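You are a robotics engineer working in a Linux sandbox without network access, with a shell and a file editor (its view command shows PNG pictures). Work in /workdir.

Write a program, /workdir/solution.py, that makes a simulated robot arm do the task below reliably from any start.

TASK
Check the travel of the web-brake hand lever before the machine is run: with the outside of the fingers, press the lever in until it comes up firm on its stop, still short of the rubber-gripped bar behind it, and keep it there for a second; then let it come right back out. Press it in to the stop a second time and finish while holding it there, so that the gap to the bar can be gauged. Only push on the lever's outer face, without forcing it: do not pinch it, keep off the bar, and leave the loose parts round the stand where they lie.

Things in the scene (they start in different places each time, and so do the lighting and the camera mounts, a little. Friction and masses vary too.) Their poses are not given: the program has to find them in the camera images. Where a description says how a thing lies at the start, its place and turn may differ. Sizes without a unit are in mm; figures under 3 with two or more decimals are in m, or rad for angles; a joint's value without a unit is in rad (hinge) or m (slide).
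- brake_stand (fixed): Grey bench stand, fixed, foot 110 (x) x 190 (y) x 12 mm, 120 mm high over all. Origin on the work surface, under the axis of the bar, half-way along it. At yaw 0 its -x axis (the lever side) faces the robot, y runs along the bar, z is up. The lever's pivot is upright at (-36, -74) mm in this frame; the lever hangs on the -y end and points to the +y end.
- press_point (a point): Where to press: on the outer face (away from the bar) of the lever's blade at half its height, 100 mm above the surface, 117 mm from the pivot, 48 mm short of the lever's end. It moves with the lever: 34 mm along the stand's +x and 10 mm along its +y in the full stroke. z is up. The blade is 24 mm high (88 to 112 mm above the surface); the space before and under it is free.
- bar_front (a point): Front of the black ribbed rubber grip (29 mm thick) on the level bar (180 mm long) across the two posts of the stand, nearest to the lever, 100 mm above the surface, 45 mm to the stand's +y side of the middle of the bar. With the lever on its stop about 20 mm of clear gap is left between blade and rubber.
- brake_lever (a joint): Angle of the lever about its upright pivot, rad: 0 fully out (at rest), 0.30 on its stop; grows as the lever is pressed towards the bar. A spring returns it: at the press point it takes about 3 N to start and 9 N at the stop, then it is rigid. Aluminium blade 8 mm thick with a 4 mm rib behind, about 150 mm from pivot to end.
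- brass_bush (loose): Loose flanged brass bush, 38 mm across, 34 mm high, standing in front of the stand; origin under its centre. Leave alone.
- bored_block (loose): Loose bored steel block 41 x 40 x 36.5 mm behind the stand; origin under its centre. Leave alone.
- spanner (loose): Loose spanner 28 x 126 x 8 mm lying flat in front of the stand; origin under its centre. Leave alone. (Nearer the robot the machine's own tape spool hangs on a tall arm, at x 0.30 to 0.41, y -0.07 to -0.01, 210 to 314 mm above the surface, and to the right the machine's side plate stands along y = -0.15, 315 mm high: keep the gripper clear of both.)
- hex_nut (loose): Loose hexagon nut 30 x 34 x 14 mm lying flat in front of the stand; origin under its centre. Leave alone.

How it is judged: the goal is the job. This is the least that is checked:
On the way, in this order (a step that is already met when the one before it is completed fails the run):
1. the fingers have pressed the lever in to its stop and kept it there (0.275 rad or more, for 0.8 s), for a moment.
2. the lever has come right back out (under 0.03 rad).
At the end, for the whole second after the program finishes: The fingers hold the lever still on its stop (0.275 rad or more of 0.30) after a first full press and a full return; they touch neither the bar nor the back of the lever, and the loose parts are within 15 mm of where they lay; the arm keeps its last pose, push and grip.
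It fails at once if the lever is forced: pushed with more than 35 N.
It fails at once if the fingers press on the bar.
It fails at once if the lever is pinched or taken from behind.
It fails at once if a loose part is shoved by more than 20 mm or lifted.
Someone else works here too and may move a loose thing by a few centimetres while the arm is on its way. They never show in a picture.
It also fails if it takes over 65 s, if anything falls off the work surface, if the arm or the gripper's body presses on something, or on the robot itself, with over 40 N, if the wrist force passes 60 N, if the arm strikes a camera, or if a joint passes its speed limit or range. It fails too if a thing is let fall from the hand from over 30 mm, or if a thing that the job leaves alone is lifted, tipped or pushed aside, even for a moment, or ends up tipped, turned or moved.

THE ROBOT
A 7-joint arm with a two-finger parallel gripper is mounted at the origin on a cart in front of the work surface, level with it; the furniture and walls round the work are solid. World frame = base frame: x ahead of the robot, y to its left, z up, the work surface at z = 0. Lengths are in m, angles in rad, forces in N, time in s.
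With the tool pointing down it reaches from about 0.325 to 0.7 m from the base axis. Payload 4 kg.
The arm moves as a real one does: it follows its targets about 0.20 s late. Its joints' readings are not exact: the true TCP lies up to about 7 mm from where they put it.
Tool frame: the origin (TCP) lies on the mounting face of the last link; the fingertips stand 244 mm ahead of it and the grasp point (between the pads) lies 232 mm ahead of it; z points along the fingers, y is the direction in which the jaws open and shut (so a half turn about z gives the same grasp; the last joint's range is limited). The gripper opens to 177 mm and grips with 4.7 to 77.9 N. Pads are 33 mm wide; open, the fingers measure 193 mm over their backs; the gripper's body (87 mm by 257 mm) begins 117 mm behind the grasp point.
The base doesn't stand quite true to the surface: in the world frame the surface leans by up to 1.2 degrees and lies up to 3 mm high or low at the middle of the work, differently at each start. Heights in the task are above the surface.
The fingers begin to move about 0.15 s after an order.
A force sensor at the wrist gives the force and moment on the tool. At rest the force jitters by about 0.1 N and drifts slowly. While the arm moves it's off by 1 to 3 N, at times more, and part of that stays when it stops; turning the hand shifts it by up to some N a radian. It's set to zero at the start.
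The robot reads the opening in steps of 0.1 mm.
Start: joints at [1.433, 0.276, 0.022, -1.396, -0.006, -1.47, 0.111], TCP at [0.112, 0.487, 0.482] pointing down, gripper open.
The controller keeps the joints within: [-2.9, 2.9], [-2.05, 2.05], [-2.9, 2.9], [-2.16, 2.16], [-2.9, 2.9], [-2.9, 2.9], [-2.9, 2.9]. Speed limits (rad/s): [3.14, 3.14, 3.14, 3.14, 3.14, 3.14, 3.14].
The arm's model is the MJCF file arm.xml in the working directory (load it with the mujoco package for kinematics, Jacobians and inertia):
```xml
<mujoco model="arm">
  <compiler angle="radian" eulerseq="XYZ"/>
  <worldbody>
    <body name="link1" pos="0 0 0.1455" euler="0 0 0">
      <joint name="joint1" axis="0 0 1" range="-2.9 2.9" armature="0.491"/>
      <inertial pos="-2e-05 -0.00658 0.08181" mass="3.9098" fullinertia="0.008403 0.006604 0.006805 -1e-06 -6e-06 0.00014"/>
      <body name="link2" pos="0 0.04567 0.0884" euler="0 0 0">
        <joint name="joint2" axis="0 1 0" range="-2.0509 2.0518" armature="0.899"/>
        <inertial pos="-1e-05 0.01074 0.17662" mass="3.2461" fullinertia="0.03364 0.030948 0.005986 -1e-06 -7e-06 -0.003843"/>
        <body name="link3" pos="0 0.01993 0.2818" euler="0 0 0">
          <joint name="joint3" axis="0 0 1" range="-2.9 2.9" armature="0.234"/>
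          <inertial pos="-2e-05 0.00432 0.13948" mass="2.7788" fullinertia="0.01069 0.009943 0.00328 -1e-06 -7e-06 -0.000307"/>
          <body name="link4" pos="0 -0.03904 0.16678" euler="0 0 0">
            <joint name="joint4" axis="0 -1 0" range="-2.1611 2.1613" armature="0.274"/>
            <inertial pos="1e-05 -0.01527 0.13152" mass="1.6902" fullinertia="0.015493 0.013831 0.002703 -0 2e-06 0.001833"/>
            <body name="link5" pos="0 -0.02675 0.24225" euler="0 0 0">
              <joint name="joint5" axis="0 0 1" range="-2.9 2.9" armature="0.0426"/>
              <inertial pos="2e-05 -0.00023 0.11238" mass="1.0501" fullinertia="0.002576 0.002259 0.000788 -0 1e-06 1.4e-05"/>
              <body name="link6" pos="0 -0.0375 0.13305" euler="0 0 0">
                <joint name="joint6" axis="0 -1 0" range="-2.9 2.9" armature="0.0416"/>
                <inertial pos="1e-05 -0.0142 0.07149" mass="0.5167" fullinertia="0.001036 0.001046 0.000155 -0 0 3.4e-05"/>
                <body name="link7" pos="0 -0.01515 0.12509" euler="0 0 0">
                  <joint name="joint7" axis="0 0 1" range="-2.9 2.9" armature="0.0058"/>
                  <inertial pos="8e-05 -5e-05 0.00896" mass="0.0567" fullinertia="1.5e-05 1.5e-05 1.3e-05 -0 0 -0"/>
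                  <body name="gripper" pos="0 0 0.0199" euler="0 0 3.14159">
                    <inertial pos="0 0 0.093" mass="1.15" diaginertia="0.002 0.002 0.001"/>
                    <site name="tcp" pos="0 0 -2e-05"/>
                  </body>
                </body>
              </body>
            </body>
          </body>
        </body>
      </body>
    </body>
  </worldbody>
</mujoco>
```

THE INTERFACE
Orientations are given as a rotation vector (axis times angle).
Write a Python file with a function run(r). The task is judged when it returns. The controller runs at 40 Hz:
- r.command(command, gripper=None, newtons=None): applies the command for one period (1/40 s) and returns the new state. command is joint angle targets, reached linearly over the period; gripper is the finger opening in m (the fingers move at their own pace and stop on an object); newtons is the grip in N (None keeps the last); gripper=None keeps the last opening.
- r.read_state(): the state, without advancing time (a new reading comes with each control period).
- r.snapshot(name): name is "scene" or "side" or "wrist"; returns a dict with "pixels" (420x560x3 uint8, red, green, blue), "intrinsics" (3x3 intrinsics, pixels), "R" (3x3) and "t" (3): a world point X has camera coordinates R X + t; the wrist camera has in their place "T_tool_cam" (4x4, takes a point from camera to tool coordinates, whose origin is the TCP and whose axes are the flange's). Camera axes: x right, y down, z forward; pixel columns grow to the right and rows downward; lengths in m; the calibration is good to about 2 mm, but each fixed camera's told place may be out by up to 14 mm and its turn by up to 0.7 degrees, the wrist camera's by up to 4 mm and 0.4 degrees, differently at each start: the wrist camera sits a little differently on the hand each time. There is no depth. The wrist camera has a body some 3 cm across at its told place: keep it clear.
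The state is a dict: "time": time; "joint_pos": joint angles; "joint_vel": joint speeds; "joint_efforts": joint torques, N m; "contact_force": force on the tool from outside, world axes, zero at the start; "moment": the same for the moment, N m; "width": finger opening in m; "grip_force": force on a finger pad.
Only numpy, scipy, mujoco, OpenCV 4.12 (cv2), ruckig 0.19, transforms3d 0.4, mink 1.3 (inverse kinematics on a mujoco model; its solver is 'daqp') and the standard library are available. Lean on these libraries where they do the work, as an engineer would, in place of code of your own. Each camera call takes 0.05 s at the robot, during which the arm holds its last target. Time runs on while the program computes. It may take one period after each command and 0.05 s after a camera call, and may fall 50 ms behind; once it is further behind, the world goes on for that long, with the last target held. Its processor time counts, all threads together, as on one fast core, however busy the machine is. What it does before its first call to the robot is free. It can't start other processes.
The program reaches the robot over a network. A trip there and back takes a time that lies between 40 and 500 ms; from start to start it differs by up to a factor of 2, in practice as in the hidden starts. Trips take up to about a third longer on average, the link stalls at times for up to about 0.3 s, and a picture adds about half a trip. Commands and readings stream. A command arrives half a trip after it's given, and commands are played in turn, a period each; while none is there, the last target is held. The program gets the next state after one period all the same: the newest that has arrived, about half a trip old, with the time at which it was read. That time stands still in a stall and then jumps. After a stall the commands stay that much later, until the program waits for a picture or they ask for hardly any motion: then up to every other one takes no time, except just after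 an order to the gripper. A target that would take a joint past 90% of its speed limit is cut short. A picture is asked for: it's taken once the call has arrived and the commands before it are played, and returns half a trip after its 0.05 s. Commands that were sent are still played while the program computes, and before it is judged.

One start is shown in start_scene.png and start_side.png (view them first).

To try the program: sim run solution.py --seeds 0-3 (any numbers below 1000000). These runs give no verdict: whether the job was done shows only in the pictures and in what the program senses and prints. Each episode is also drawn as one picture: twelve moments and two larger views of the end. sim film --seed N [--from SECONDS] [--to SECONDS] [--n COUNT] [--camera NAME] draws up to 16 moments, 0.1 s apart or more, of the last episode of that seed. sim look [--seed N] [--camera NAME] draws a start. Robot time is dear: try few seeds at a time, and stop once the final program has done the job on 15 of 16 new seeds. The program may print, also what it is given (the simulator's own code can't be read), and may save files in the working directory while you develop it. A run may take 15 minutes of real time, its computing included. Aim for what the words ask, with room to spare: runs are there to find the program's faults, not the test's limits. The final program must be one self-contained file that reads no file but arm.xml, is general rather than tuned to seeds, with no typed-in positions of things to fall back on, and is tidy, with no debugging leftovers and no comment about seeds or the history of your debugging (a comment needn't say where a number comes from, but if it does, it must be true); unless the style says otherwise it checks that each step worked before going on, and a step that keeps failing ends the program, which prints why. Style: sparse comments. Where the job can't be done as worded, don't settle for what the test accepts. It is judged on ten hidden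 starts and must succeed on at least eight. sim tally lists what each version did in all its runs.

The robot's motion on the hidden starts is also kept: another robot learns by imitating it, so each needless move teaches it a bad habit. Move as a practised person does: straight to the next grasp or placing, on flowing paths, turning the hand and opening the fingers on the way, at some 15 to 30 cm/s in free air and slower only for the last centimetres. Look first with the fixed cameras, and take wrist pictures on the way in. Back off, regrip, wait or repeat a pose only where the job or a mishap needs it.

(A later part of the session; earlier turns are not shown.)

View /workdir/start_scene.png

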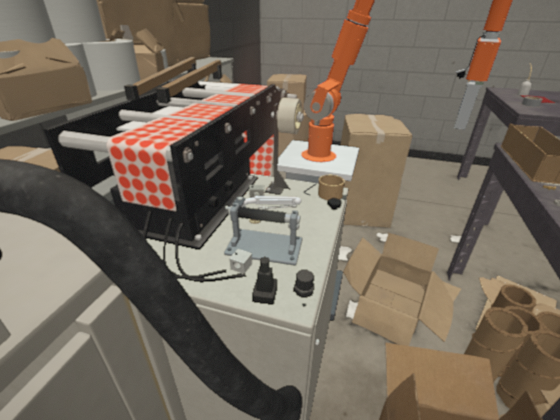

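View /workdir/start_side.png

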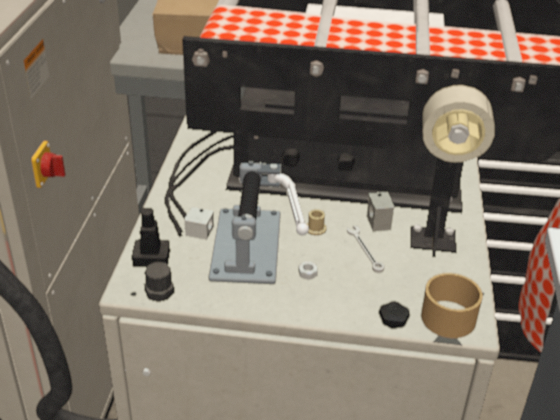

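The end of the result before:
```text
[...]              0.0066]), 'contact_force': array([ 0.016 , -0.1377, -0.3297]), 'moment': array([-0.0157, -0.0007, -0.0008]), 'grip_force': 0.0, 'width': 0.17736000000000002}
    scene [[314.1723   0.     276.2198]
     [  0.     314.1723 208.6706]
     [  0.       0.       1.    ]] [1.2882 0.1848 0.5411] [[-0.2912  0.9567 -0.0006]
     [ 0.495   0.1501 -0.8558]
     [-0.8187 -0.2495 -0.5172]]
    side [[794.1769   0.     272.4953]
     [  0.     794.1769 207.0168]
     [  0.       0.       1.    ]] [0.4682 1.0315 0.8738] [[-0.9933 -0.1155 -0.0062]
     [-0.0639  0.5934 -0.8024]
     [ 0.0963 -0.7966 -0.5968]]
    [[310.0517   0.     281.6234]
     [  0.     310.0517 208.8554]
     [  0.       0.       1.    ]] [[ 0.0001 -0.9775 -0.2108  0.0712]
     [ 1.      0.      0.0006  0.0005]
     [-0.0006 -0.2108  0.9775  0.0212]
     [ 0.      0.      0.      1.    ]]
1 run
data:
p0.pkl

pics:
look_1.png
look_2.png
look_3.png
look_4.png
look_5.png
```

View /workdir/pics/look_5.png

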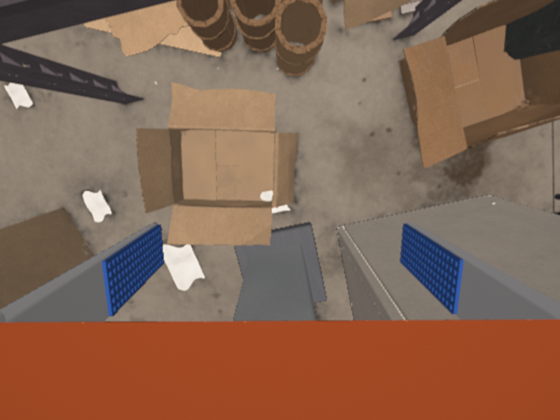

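```bash
cd /workdir; python -c "
import cv2,numpy as np,pickle
ims=[cv2.imread(f'pics/look_{i}.png') for i in range(1,5)]
print([i.shape for i in ims])
cv2.imwrite('pics/m.png',np.vstack([np.hstack(ims[:2]),np.hstack(ims[2:])]))
d=pickle.load(open('data/p0.pkl','rb'))
a=d['side']['pixels'][:,:,::-1];b=d['scene']['pixels'][:,:,::-1]
cv2.imwrite('pics/z.png',cv2.resize(a[110:330,150:430],None,fx=4,fy=4,interpolation=cv2.INTER_CUBIC))
cv2.imwrite('pics/z2.png',cv2.resize(b[150:310,190:370],None,fx=6,fy=6,interpolation=cv2.INTER_CUBIC))
"; for s in 1 2 3 4 5 6 7 8; do sim look --seed $s --camera side; done
```

View /workdir/pics/m.png

View /workdir/pics/z.png

View /workdir/pics/z2.png

```text
[(420, 560, 3), (420, 560, 3), (420, 560, 3), (420, 560, 3)]
picture: /workdir/pics/look_6.png
picture: /workdir/pics/look_7.png
picture: /workdir/pics/look_8.png
picture: /workdir/pics/look_9.png
picture: /workdir/pics/look_10.png
picture: /workdir/pics/look_11.png
picture: /workdir/pics/look_12.png
picture: /workdir/pics/look_13.png
```

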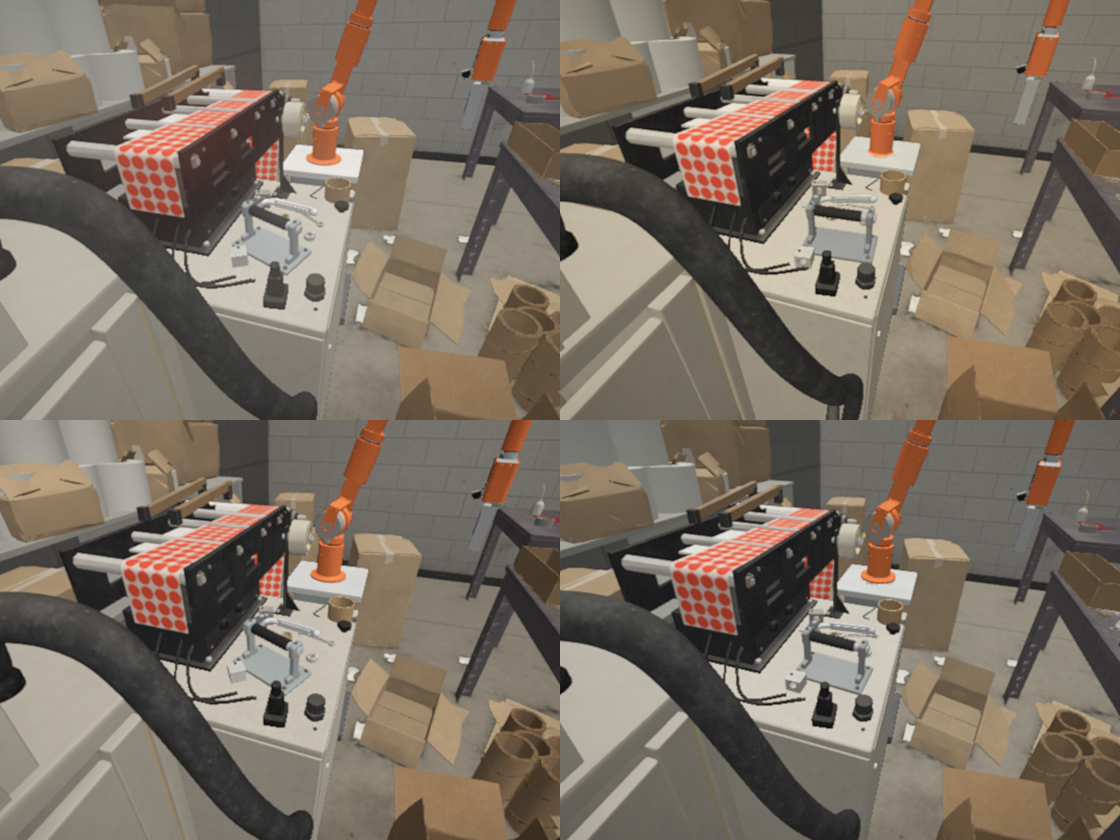

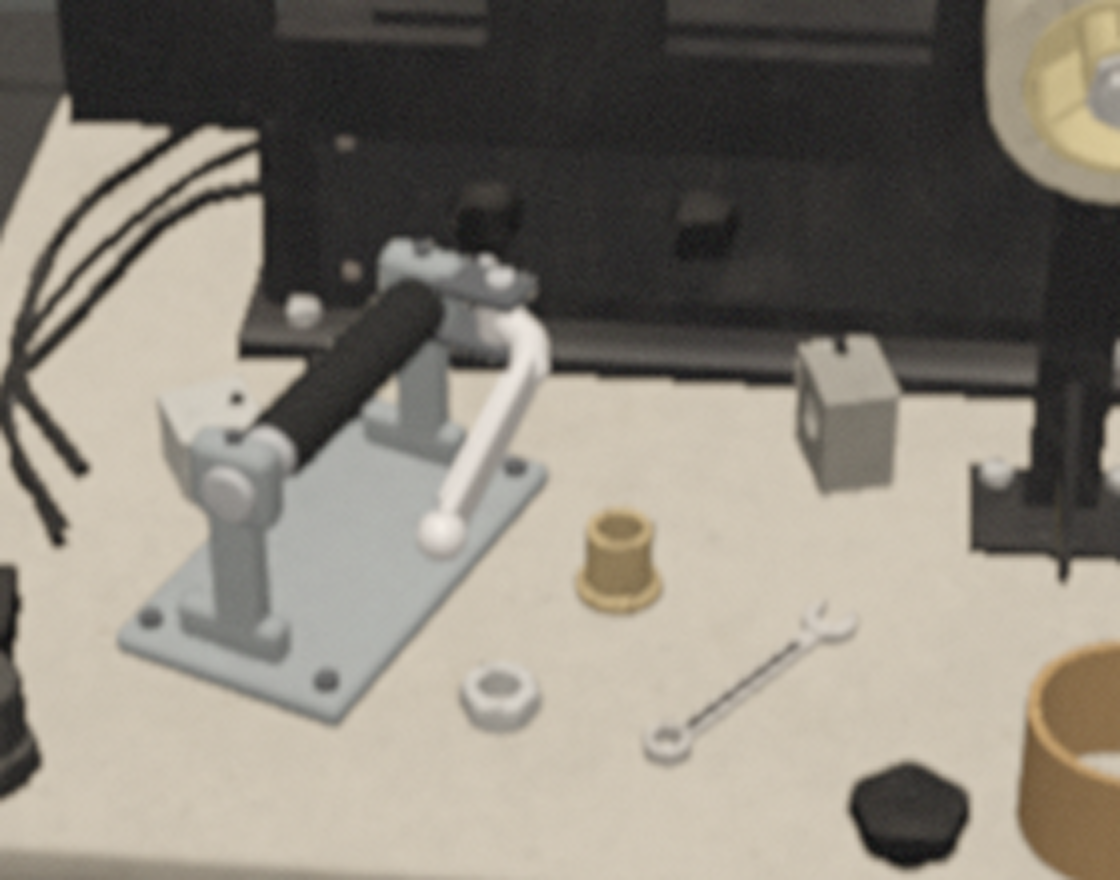

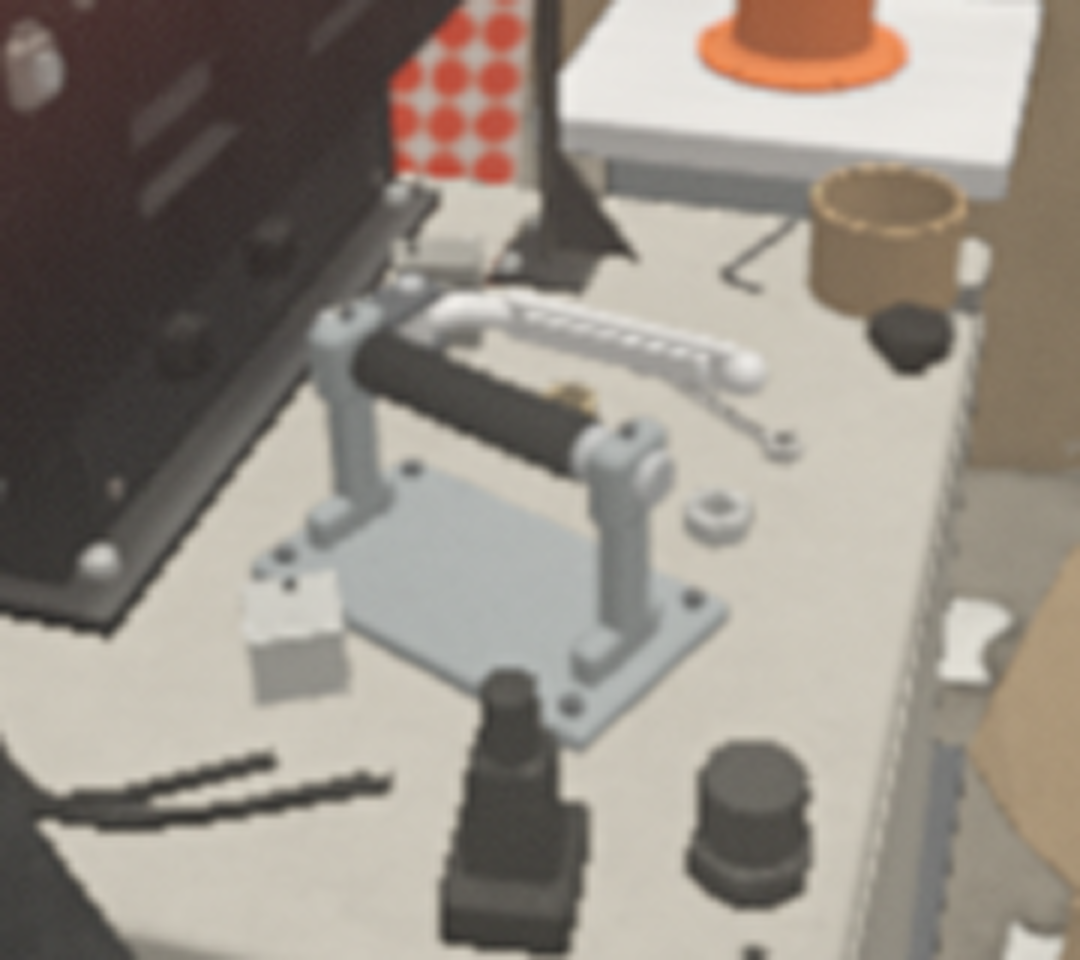

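```bash
cd /workdir; python -c "
import cv2,numpy as np,pickle
ims=[cv2.imread(f'pics/look_{i}.png') for i in range(6,14)]+[cv2.imread('start_side.png')]
cv2.imwrite('pics/m.png',np.vstack([np.hstack(ims[i:i+3]) for i in (0,3,6)]))
"
```

View /workdir/pics/m.png

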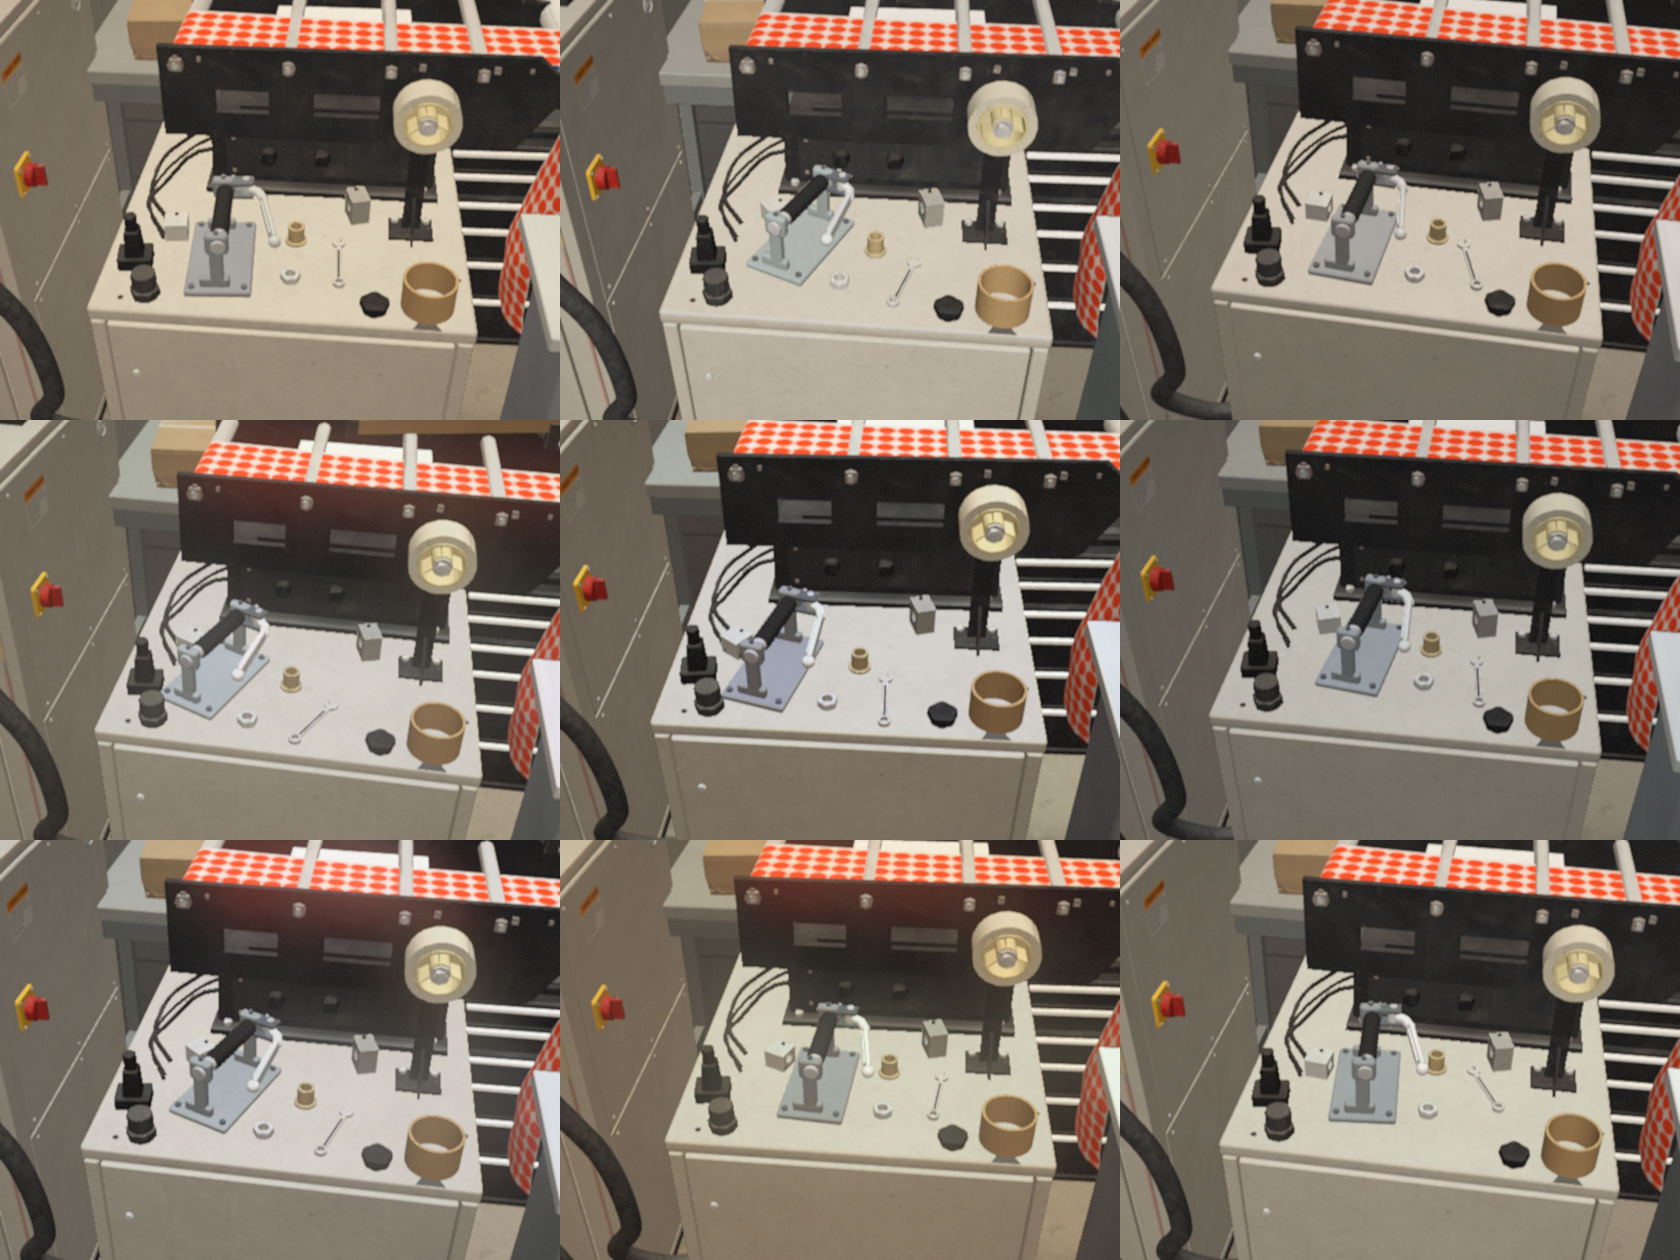

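```bash
cd /workdir; cat > g.py <<'E'
import pickle,numpy as np,mujoco
np.set_printoptions(precision=4,suppress=True)
d=pickle.load(open('data/p0.pkl','rb'))
print(d['wrist'].keys(),d['side'].keys())
def bp(c,uv,z):
    R=np.array(c['R']);o=-R.T@c['t'];v=R.T@np.linalg.solve(c['intrinsics'],[*uv,1]);return o+v*(z-o[2])/v[2]
s=lambda u,v:((u+.5)/4-.5+150,(v+.5)/4-.5+110)
c=lambda u,v:((u+.5)/6-.5+190,(v+.5)/6-.5+150)
for p in [(120,637),(337,712),(546,470),(150,618),(326,681),(515,466)]: print(bp(d['side'],s(*p),.012))
print('ball',bp(d['side'],s(441,533),.1),bp(d['scene'],c(745,370),.1))
for p in [(570,706),(693,598),(411,467),(284,553)]: print(bp(d['scene'],c(*p),.012))
m=mujoco.MjModel.from_xml_path('arm.xml');D=mujoco.MjData(m);D.qpos[:]=d['state']['joint_pos'];mujoco.mj_kinematics(m,D);print(D.site_xpos,D.site_xmat.reshape(3,3))
E
python g.py
```

```text
dict_keys(['pixels', 'intrinsics', 'T_tool_cam']) dict_keys(['pixels', 'intrinsics', 'R', 't'])
[0.7398 0.0672 0.012 ]
[0.6439 0.1025 0.012 ]
[ 0.5767 -0.0626  0.012 ]
[0.7299 0.0541 0.012 ]
[0.6511 0.0847 0.012 ]
[ 0.5905 -0.064   0.012 ]
ball [0.6018 0.0925 0.1   ] [0.5736 0.0721 0.1   ]
[0.7143 0.0315 0.012 ]
[0.6296 0.0649 0.012 ]
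[ 0.5691 -0.0906  0.012 ]
[ 0.652  -0.1231  0.012 ]
[[0.11   0.4886 0.4786]] [[ 0.2206  0.9754 -0.0039]
 [ 0.9753 -0.2206 -0.0055]
 [-0.0062 -0.0026 -1.    ]]
```

```bash
cd /workdir; cat >> g.py <<'E'
import cv2
R=D.site_xmat.reshape(3,3);p=D.site_xpos[0]
c=d['scene']
for X in [p,p+R@[.071,0,.021],p+R@[-.071,0,.021],p+R@[0,.09,.244],p+R@[0,-.09,.244]]:
    u=c['intrinsics']@(c['R']@X+c['t']);print(u[:2]/u[2])
cv2.imwrite('pics/z.png',np.hstack([cv2.resize(c['pixels'][0:140,420:560,::-1],None,fx=6,fy=6,interpolation=cv2.INTER_CUBIC),cv2.resize(d['wrist']['pixels'][:,:,::-1],None,fx=2,fy=2)]))
E
python g.py | tail -5
```

View /workdir/pics/z.png

```text
[492.3623  43.5743]
[518.35    52.8017]
[463.0167  50.3828]
[464.5036 133.3874]
[467.0549 119.4905]
```

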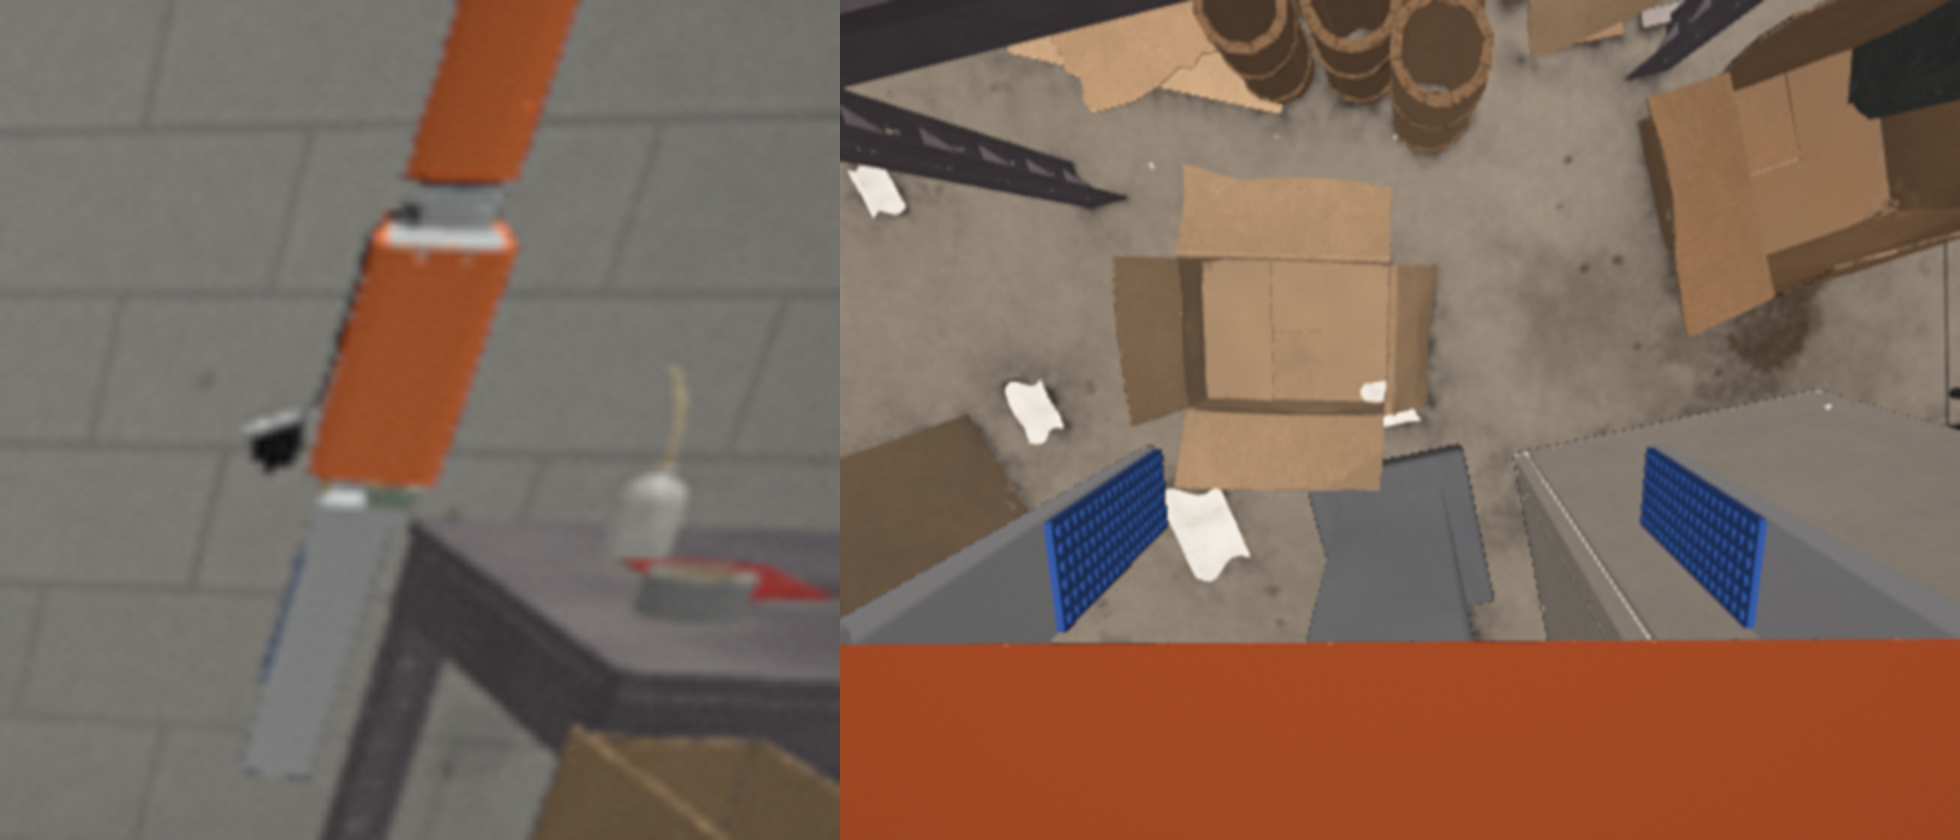

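```bash
cd /workdir; cat > lib.py <<'E'
import pickle, numpy as np, mujoco, mink
from scipy.spatial.transform import Rotation as Rot
M=mujoco.MjModel.from_xml_path('arm.xml');D=mujoco.MjData(M)
def fk(q):
    D.qpos[:]=q;mujoco.mj_kinematics(M,D);T=np.eye(4);T[:3,:3]=D.site_xmat[0].reshape(3,3);T[:3,3]=D.site_xpos[0];return T
cfg=mink.Configuration(M);task=mink.FrameTask('tcp','site',1.,.3,lm_damping=1e-3)
def ik(T,q,n=40):
    cfg.update(q);task.set_target(mink.SE3.from_matrix(T))
    for i in range(n):
        v=mink.solve_ik(cfg,[task],1.,'daqp',1e-6);s=min(1,.2/max(1e-9,abs(v).max()));cfg.integrate_inplace(v,s)
        if abs(v).max()<1e-5:break
    return cfg.q.copy()
def hand(tip,yaw,lean=.35):
    R=Rot.from_euler('z',yaw).as_matrix()@Rot.from_euler('x',-lean).as_matrix()@np.array([[0,-1,0],[-1,0,0],[0,0,-1.]])
    T=np.eye(4);T[:3,:3]=R;T[:3,3]=np.array(tip)-.244*R[:,2];return T
E
python -c "
from lib import *
np.set_printoptions(precision=3,suppress=True)
q0=np.array([1.433, 0.276, 0.022, -1.396, -0.006, -1.47, 0.111])
for yaw in (-.3,0,.3):
  q=q0.copy();q[0]=.2
  for z in (.18,.08):
    T=hand([.55,.05,z],yaw);q=ik(T,q,100);print(q,fk(q)[:3,3]-T[:3,3],T[:3,3])
"
cat lib.py > probe2.py; cat >> probe2.py <<'E'
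def run(r):
    out={'log':[],'pics':[]}
    for n in ('side','scene'): out[n]=r.snapshot(n)
    q=np.array(r.read_state()['joint_pos'])
    def go(q1,T,g=None):
        nonlocal q
        for s in np.linspace(0,1,int(T*40))[1:]:
            c=q+(q1-q)*(10*s**3-15*s**4+6*s**5);out['log'].append((c,r.command(c,gripper=g)))
        q=q1
    def pic():
        go(q,.6);p=r.snapshot('wrist');p['state']=r.read_state();p['side']=r.snapshot('side');p['scene']=r.snapshot('scene');out['pics'].append(p)
    s=q.copy();s[0]=.2
    go(ik(hand([.55,.06,.2],-.15),s,100),3.,0.);pic()
    for tip,yaw,lean in [([.63,.06,.16],-.15,.35),([.62,.04,.15],-.15,0.),([.53,.03,.16],-1.2,.3),([.54,.06,.15],-.15,.35),([.535,.06,.08],-.15,.35)]:
        go(ik(hand(tip,yaw,lean),q),1.5);pic()
    pickle.dump(out,open('/workdir/data/w0.pkl','wb'))
E
```

```text
[ 0.518  0.637 -0.266 -1.153 -0.133 -1.566  2.171] [-0.  0. -0.] [0.575 0.13  0.409]
[ 0.53   0.708 -0.27  -1.314 -0.115 -1.342  2.213] [-0. -0. -0.] [0.575 0.13  0.309]
[ 0.551  0.544 -0.235 -1.302 -0.21  -1.431  1.956] [-0.  0. -0.] [0.55  0.134 0.409]
[ 0.56   0.625 -0.24  -1.458 -0.201 -1.203  2.011] [-0. -0. -0.] [0.55  0.134 0.309]
[ 0.563  0.447 -0.201 -1.448 -0.273 -1.293  1.731] [-0.  0. -0.] [0.525 0.13  0.409]
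[ 0.572  0.538 -0.211 -1.603 -0.277 -1.059  1.801] [-0. -0. -0.] [0.525 0.13  0.309]
```

```bash
cd /workdir; sed -i 's/def hand(tip,yaw,lean=.35):/def hand(tip,yaw,lean=.35,s=1):/; s/np.array(\[\[0,-1,0\],\[-1,0,0\],\[0,0,-1.\]\])/np.array([[0,s,0],[s,0,0],[0,0,-1.]])/' lib.py
cat lib.py > probe2.py; cat >> probe2.py <<'E'
def run(r):
    out={'log':[],'pics':[]}
    for n in ('side','scene'): out[n]=r.snapshot(n)
    q=np.array(r.read_state()['joint_pos'])
    def go(q1,T,g=None):
        nonlocal q
        for s in np.linspace(0,1,int(T*40))[1:]:
            c=q+(q1-q)*(10*s**3-15*s**4+6*s**5);out['log'].append((c,r.command(c,gripper=g)))
        q=q1
    def pic():
        go(q,.6);p=r.snapshot('wrist');p['state']=r.read_state();p['side']=r.snapshot('side');p['scene']=r.snapshot('scene');out['pics'].append(p)
    s=q.copy();s[0]=.3;s[6]=-1
    go(ik(hand([.55,.06,.17],-.15),s,100),3.,0.);pic()
    for tip,yaw,lean in [([.535,.06,.08],-.15,.35),([.54,.06,.15],-.15,.35),([.60,.12,.15],-.35,0.),([.58,-.02,.15],-.35,.2),([.69,.0,.15],-.35,.2),([.60,.06,.15],-1.9,0.)]:
        go(ik(hand(tip,yaw,lean),q),1.5);pic()
    pickle.dump(out,open('/workdir/data/w0.pkl','wb'))
E
sim run probe2.py --seeds 0; python -c "
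import pickle,cv2,numpy as np
o=pickle.load(open('data/w0.pkl','rb'))
ims=[p['pixels'] for p in o['pics']]+[o['pics'][1]['side']['pixels'],o['pics'][1]['scene']['pixels']]
cv2.imwrite('pics/m.png',np.vstack([np.hstack(ims[i:i+3]) for i in (0,3,6)])[:,:,::-1])"
```

View /workdir/pics/m.png

```text
seed 0: ran (20.56 s)
  peaks (forces smoothed over 0.04 s; joint_speed as a share of its limit): {'wrist_N': 1.03, 'joint_speed': 0.56}
seed 0 drawn, picture: /workdir/pics/film_2_0.png
1 run
```

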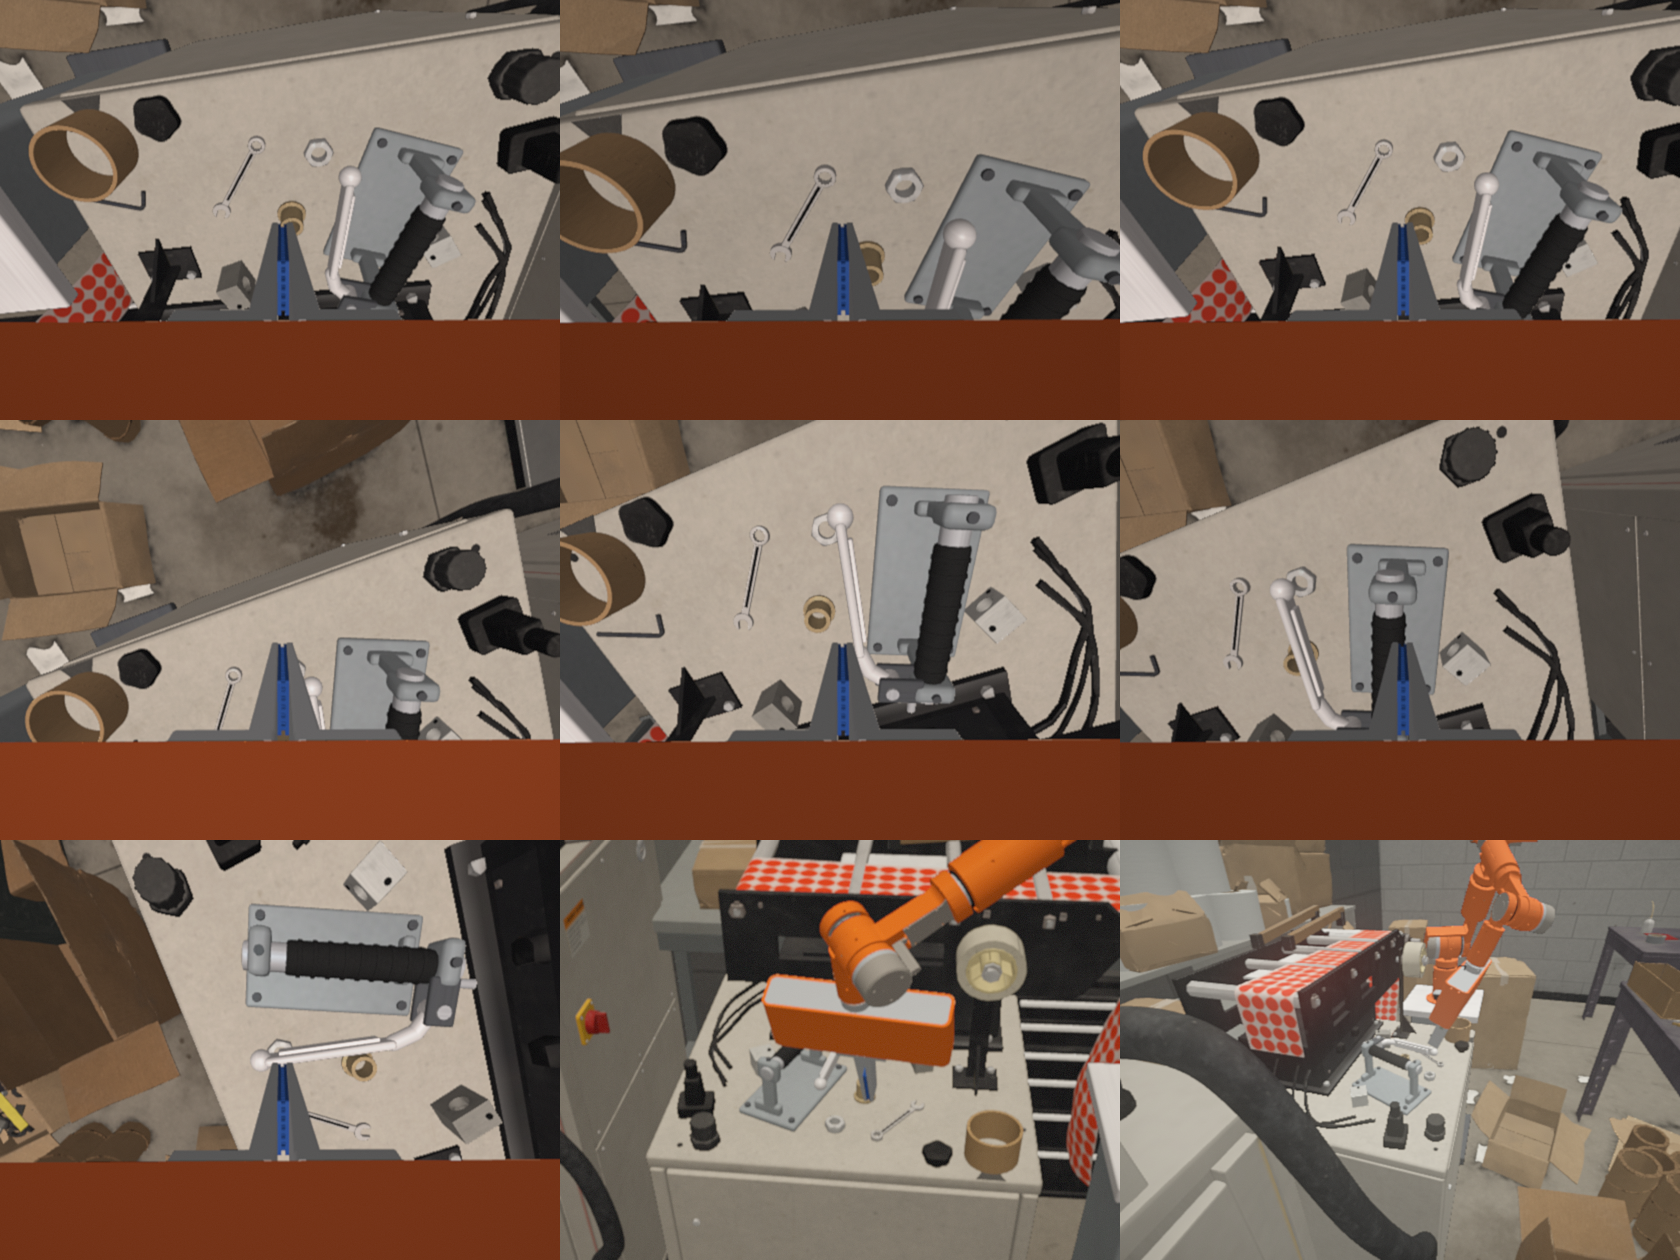

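```bash
cd /workdir; python -c "
import pickle,cv2,numpy as np
o=pickle.load(open('data/w0.pkl','rb'))
P=o['pics']
def c(i,x,y): return cv2.resize(P[i]['pixels'][y:y+250,x:x+250,::-1],None,fx=4,fy=4,interpolation=cv2.INTER_CUBIC)
cv2.imwrite('pics/z.png',np.hstack([c(0,260,90),c(4,230,50)]))
cv2.imwrite('pics/z2.png',np.hstack([c(5,120,90),c(6,230,30)]))
"
```

View /workdir/pics/z.png

View /workdir/pics/z2.png

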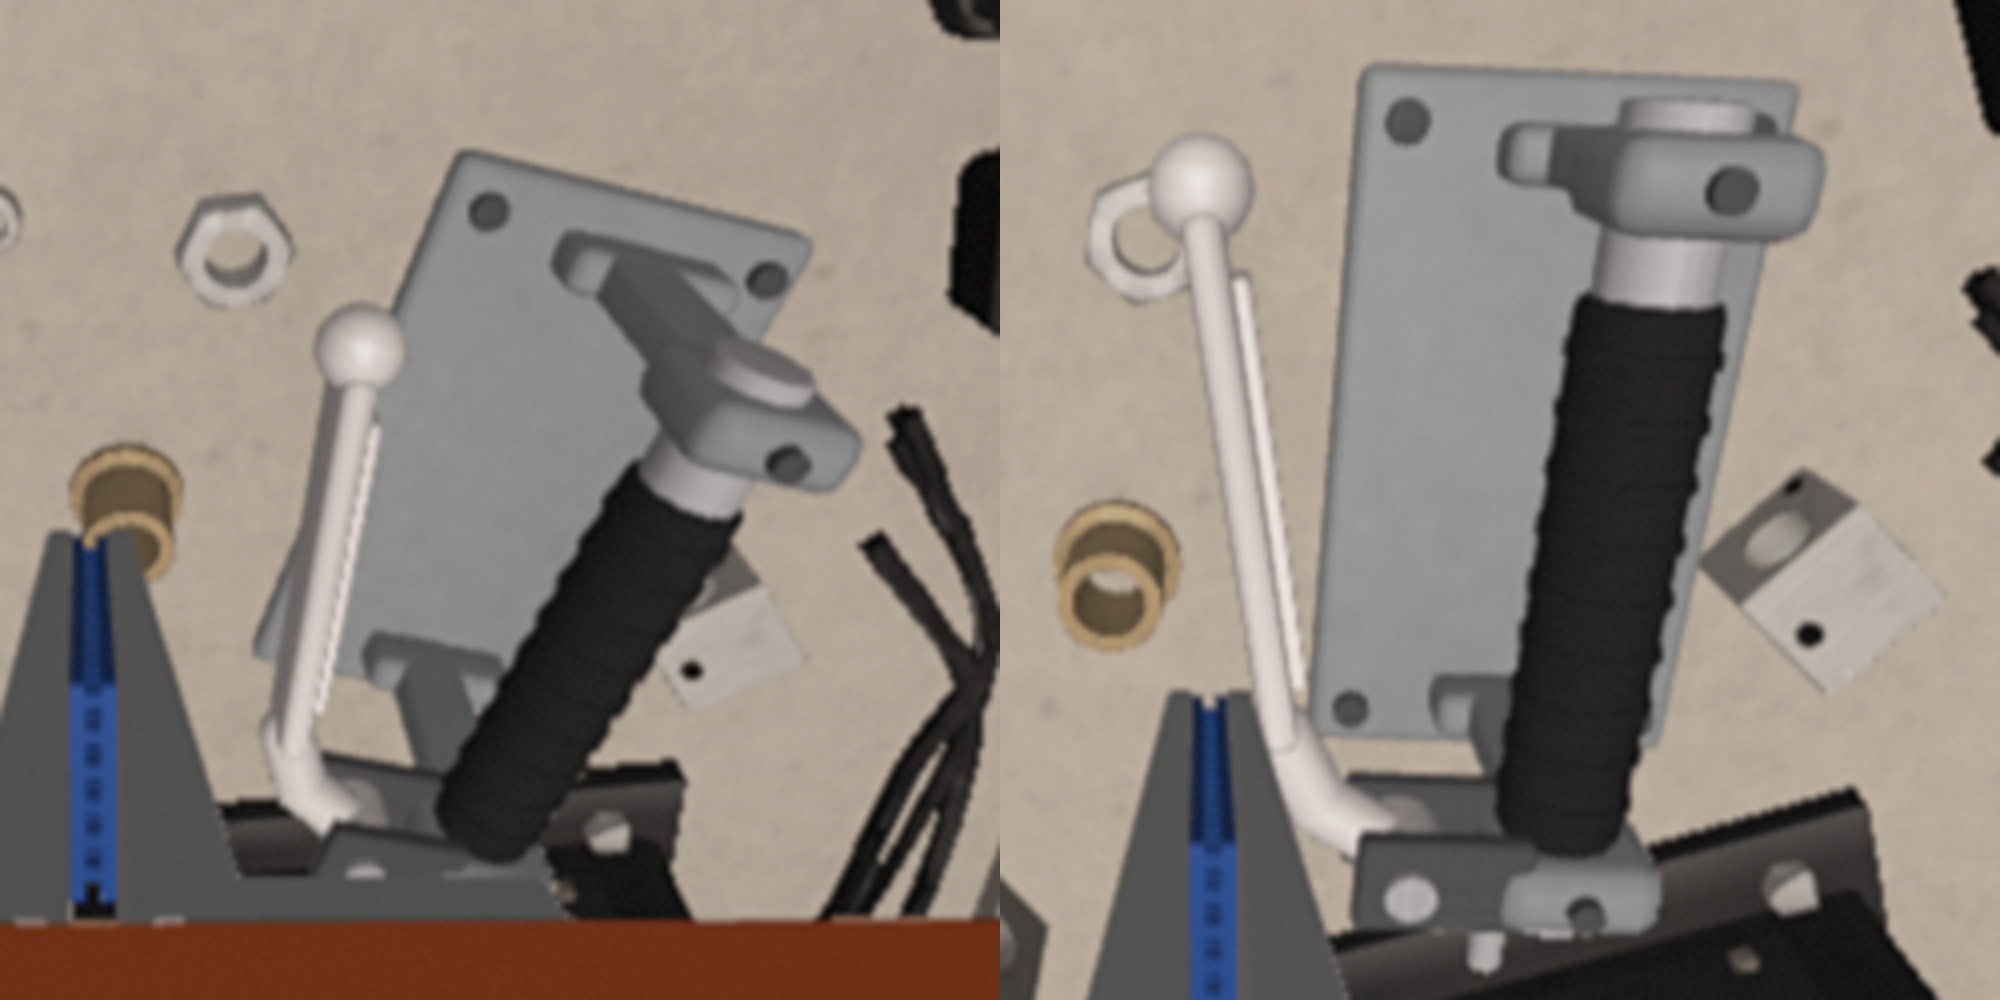

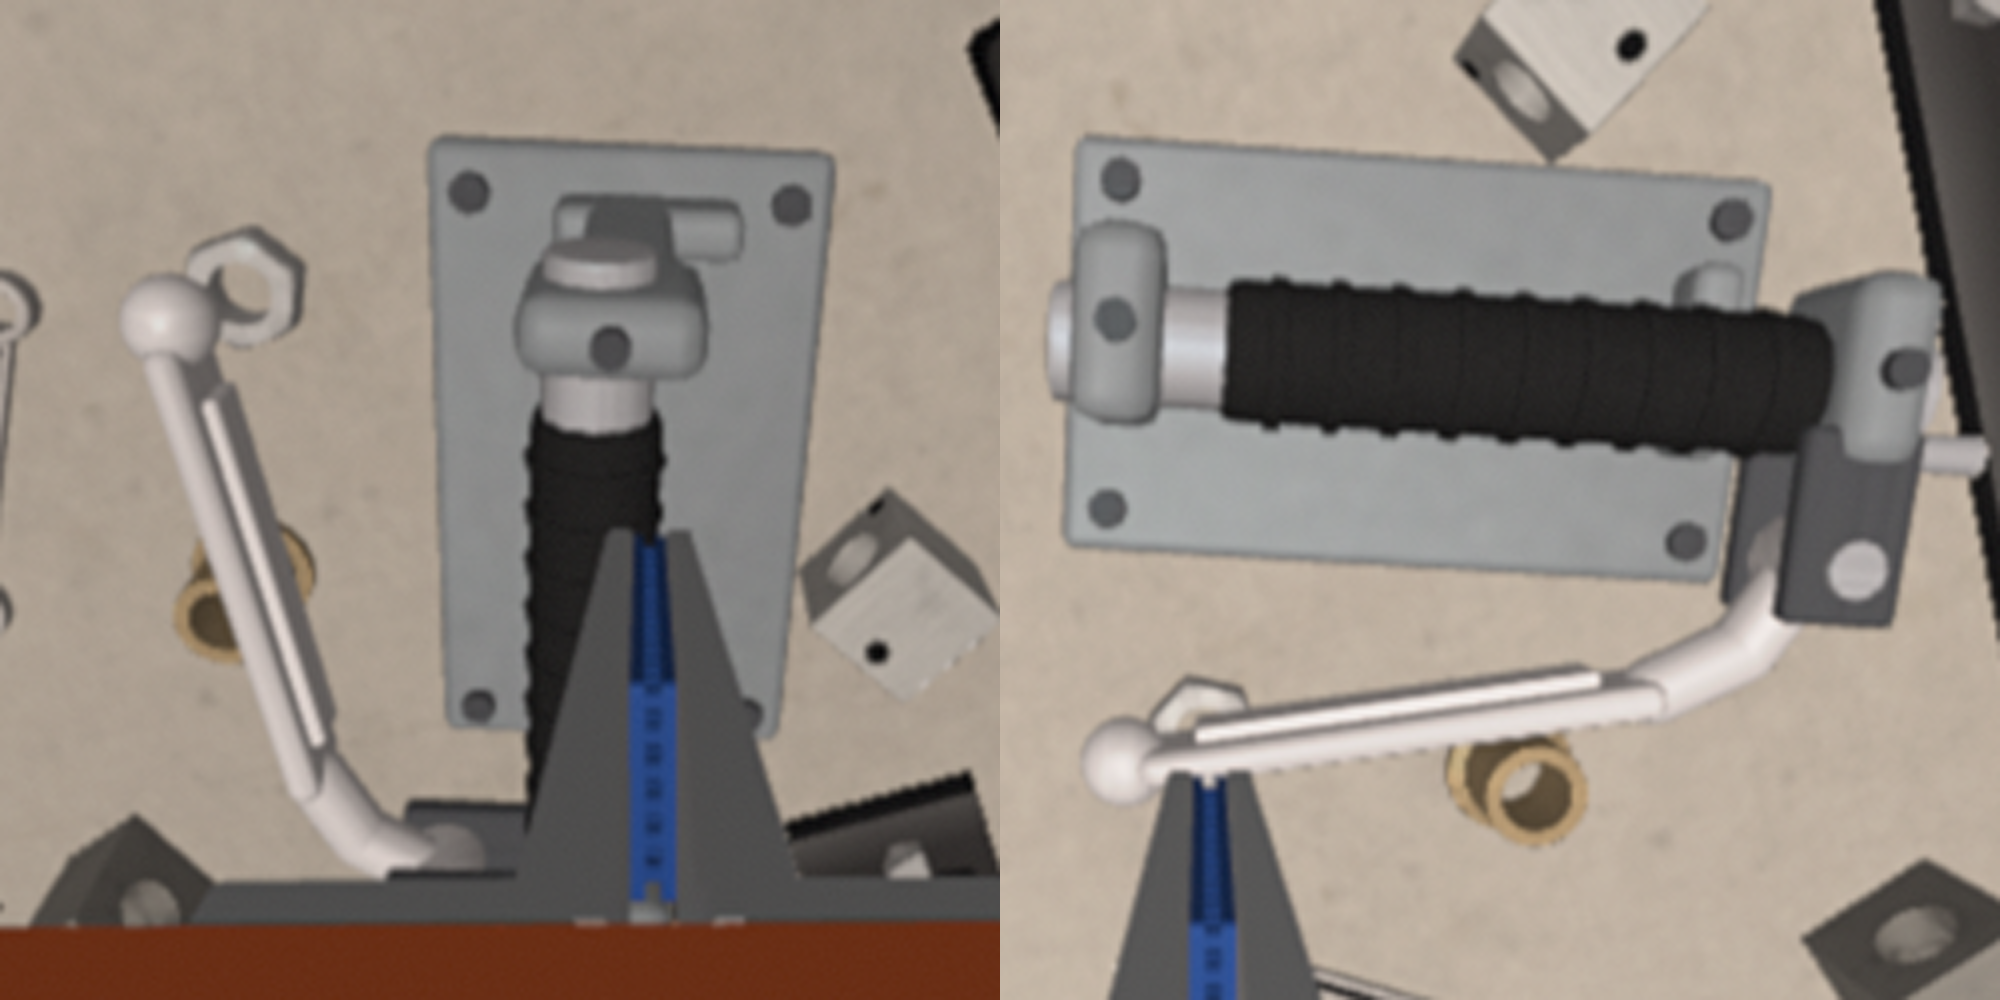

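```bash
cd /workdir; cat > ba.py <<'E'
from lib import *
from scipy.optimize import least_squares
np.set_printoptions(precision=4,suppress=True)
o=pickle.load(open('data/w0.pkl','rb'));P=o['pics']
off={0:(260,90),4:(230-250,50),5:(120,90),6:(230-250,30)}
obs={0:dict(hA=(488,211),hB=(766,280),sP=(788,463),ball=(359,348),cA=(459,147),cB=(816,238),cC=(250,658),grip=(690,485)),
4:dict(hA=(1407,121),hC=(1350,708),sP=(1732,190),sM=(1586,914),piv=(1411,900),ball=(1200,185),cA=(1360,62),cB=(1802,82),cD=(1657,748),b0=(1203,222),b1=(1283,745)),
5:dict(hA=(468,191),hB=(791,205),hC=(478,705),sP=(610,347),ball=(170,321),cA=(428,135),cB=(837,153),cC=(446,727),cD=(777,738),b0=(160,358),b1=(310,795)),
6:dict(hA=(1107,508),hB=(1120,179),hC=(1686,541),hD=(1731,219),sP=(1115,319),sM=(1905,368),piv=(1857,570),ball=(1126,760),cA=(1062,546),cB=(1077,134),cC=(1716,584),cD=(1773,183),b0=(1146,769),b1=(1662,697))}
del obs[0]['grip']
fixed=dict(cA=(-.055,.095,.009),cB=(.055,.095,.009),cC=(-.055,-.095,.009),cD=(.055,-.095,.009))
names=sorted({k for v in obs.values() for k in v}-set(fixed))
def res(x,show=False):
    pts=dict(fixed);pts.update({n:x[30+3*i:33+3*i] for i,n in enumerate(names)});r=[]
    for j,(i,ob) in enumerate(obs.items()):
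        Tc=np.linalg.inv(fk(P[i]['state']['joint_pos'])@P[i]['T_tool_cam']);e=x[6+6*j:12+6*j]
        for n,uv in ob.items():
            X=Rot.from_rotvec(x[3:6]).apply(pts[n])+x[:3];X=Tc[:3,:3]@X+Tc[:3,3];X=Rot.from_rotvec(e[3:]).apply(X)+e[:3]
            u=P[i]['intrinsics']@X;r+=list(u[:2]/u[2]-((np.array(uv)+.5)/4-.5+off[i]))
        r+=list(e[:3]/.01)+list(e[3:]/.02)
    if show:
        for n in names:print(n,pts[n]*1e3)
        print(x[:30].reshape(-1,6),np.std(r))
    return np.array(r)
x=np.r_[.65,0,0,0,0,-.4,np.zeros(24),np.tile([0,0,.05],len(names))]
res(least_squares(res,x).x,True)
print([p['intrinsics'] for p in P[:1]],P[0]['T_tool_cam'],P[0]['state'])
L=o['log'];
for k in range(0,150,8):print(L[k][1]['time'],L[k][0][0].round(3),L[k][1]['joint_pos'][0].round(3),L[k][1]['contact_force'],L[k][1]['width'])
print(L[140][0]-L[140][1]['joint_pos'], np.std([l[1]['joint_pos'] for l in L[136:142]],0)*1e3)
E
python ba.py
```

```text
b0 [-92.6448  65.5667 112.107 ]
b1 [-70.8775 -43.0848 110.3634]
ball [-93.3515  70.6916 102.8956]
hA [-43.2323  82.1592  16.7598]
hB [42.7626 82.2153 16.9713]
hC [-42.8797 -82.0516  15.0585]
hD [  375.1958  -768.104  -1680.0121]
piv [-41.1475 -73.7144 122.6235]
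sM [ -2.0036 -76.3571 122.2728]
sP [ -2.5264  75.5433 123.6866]
[[ 0.6718 -0.0266  0.0047  0.0089 -0.0024 -0.3904]
 [ 0.0003 -0.0005 -0.0012 -0.0029  0.0019 -0.0019]
 [ 0.001  -0.     -0.0002 -0.0022  0.0009  0.0011]
 [ 0.0015  0.0003  0.0007 -0.0016 -0.0021  0.0003]
 [ 0.0005  0.0024  0.0009 -0.0001 -0.006  -0.0019]] 0.14567960883152145
[array([[310.0517,   0.    , 281.6234],
       [  0.    , 310.0517, 208.8554],
       [  0.    ,   0.    ,   1.    ]])] [[ 0.0001 -0.9775 -0.2108  0.0712]
 [ 1.      0.      0.0006  0.0005]
 [-0.0006 -0.2108  0.9775  0.0212]
 [ 0.      0.      0.      1.    ]] {'time': 3.9833, 'joint_pos': array([ 0.385 ,  0.5377,  0.0414, -1.295 , -0.3141, -1.5079, -0.9483]), 'joint_vel': array([-0.0053,  0.001 ,  0.0004, -0.0013, -0.0011, -0.0012, -0.0015]), 'joint_efforts': array([ -2.3337, -22.3182,  -0.7551,  14.437 ,  -2.5106,  -1.4759,
        -0.1413]), 'contact_force': array([-0.4181,  0.0162, -1.1067]), 'moment': array([ 0.3767, -0.0783, -0.0015]), 'grip_force': 0.0, 'width': 0.00048}
0.2667 1.435 1.435 [-0.0711 -0.1593 -0.4575] 0.17736000000000002
0.4833 1.431 1.435 [-0.0644 -0.2653 -0.4572] 0.17736000000000002
0.6917 1.41 1.434 [-0.7263  0.0161 -0.3509] 0.15084
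0.8917 1.365 1.42 [-0.8942 -0.4816 -1.1229] 0.11112
1.0917 1.293 1.384 [-0.8328  0.291  -0.3682] 0.07104
1.2917 1.196 1.324 [-1.8606 -0.2637 -0.5379] 0.03108
1.4917 1.08 1.238 [ 0.1031  1.4301 -0.1228] 0.00132
1.675 0.951 1.141 [-0.5509 -0.4781 -0.701 ] 0.00048
1.8833 0.819 1.014 [ 0.6559  0.089  -1.2338] 0.00048
2.0917 0.693 0.878 [ 0.2102  0.6639 -0.8151] 0.00048
2.2917 0.583 0.751 [ 1.5784  0.9922 -0.0783] 0.00048
2.4833 0.495 0.638 [-0.7124 -0.2848 -1.3789] 0.00048
2.6833 0.433 0.536 [ 0.1365 -0.6869 -2.179 ] 0.00048
2.8917 0.398 0.459 [ 0.0084 -1.8116 -0.4419] 0.00048
3.0917 0.385 0.413 [ 0.1682  1.1071 -0.8561] 0.00048
3.2833 0.384 0.393 [ 0.0903 -0.4587 -1.2907] 0.00048
3.4833 0.384 0.386 [-0.3899  0.249  -1.2765] 0.00048
3.6917 0.384 0.387 [-0.3759 -0.2972 -1.2294] 0.00048
4.3583 0.384 0.384 [-0.249   0.1423 -1.4247] 0.00048
[-0.0033  0.0001 -0.0004  0.0001 -0.0001 -0.      0.    ] [0.3324 0.0111 0.1354 0.023  0.0359 0.0166 0.0342]
```

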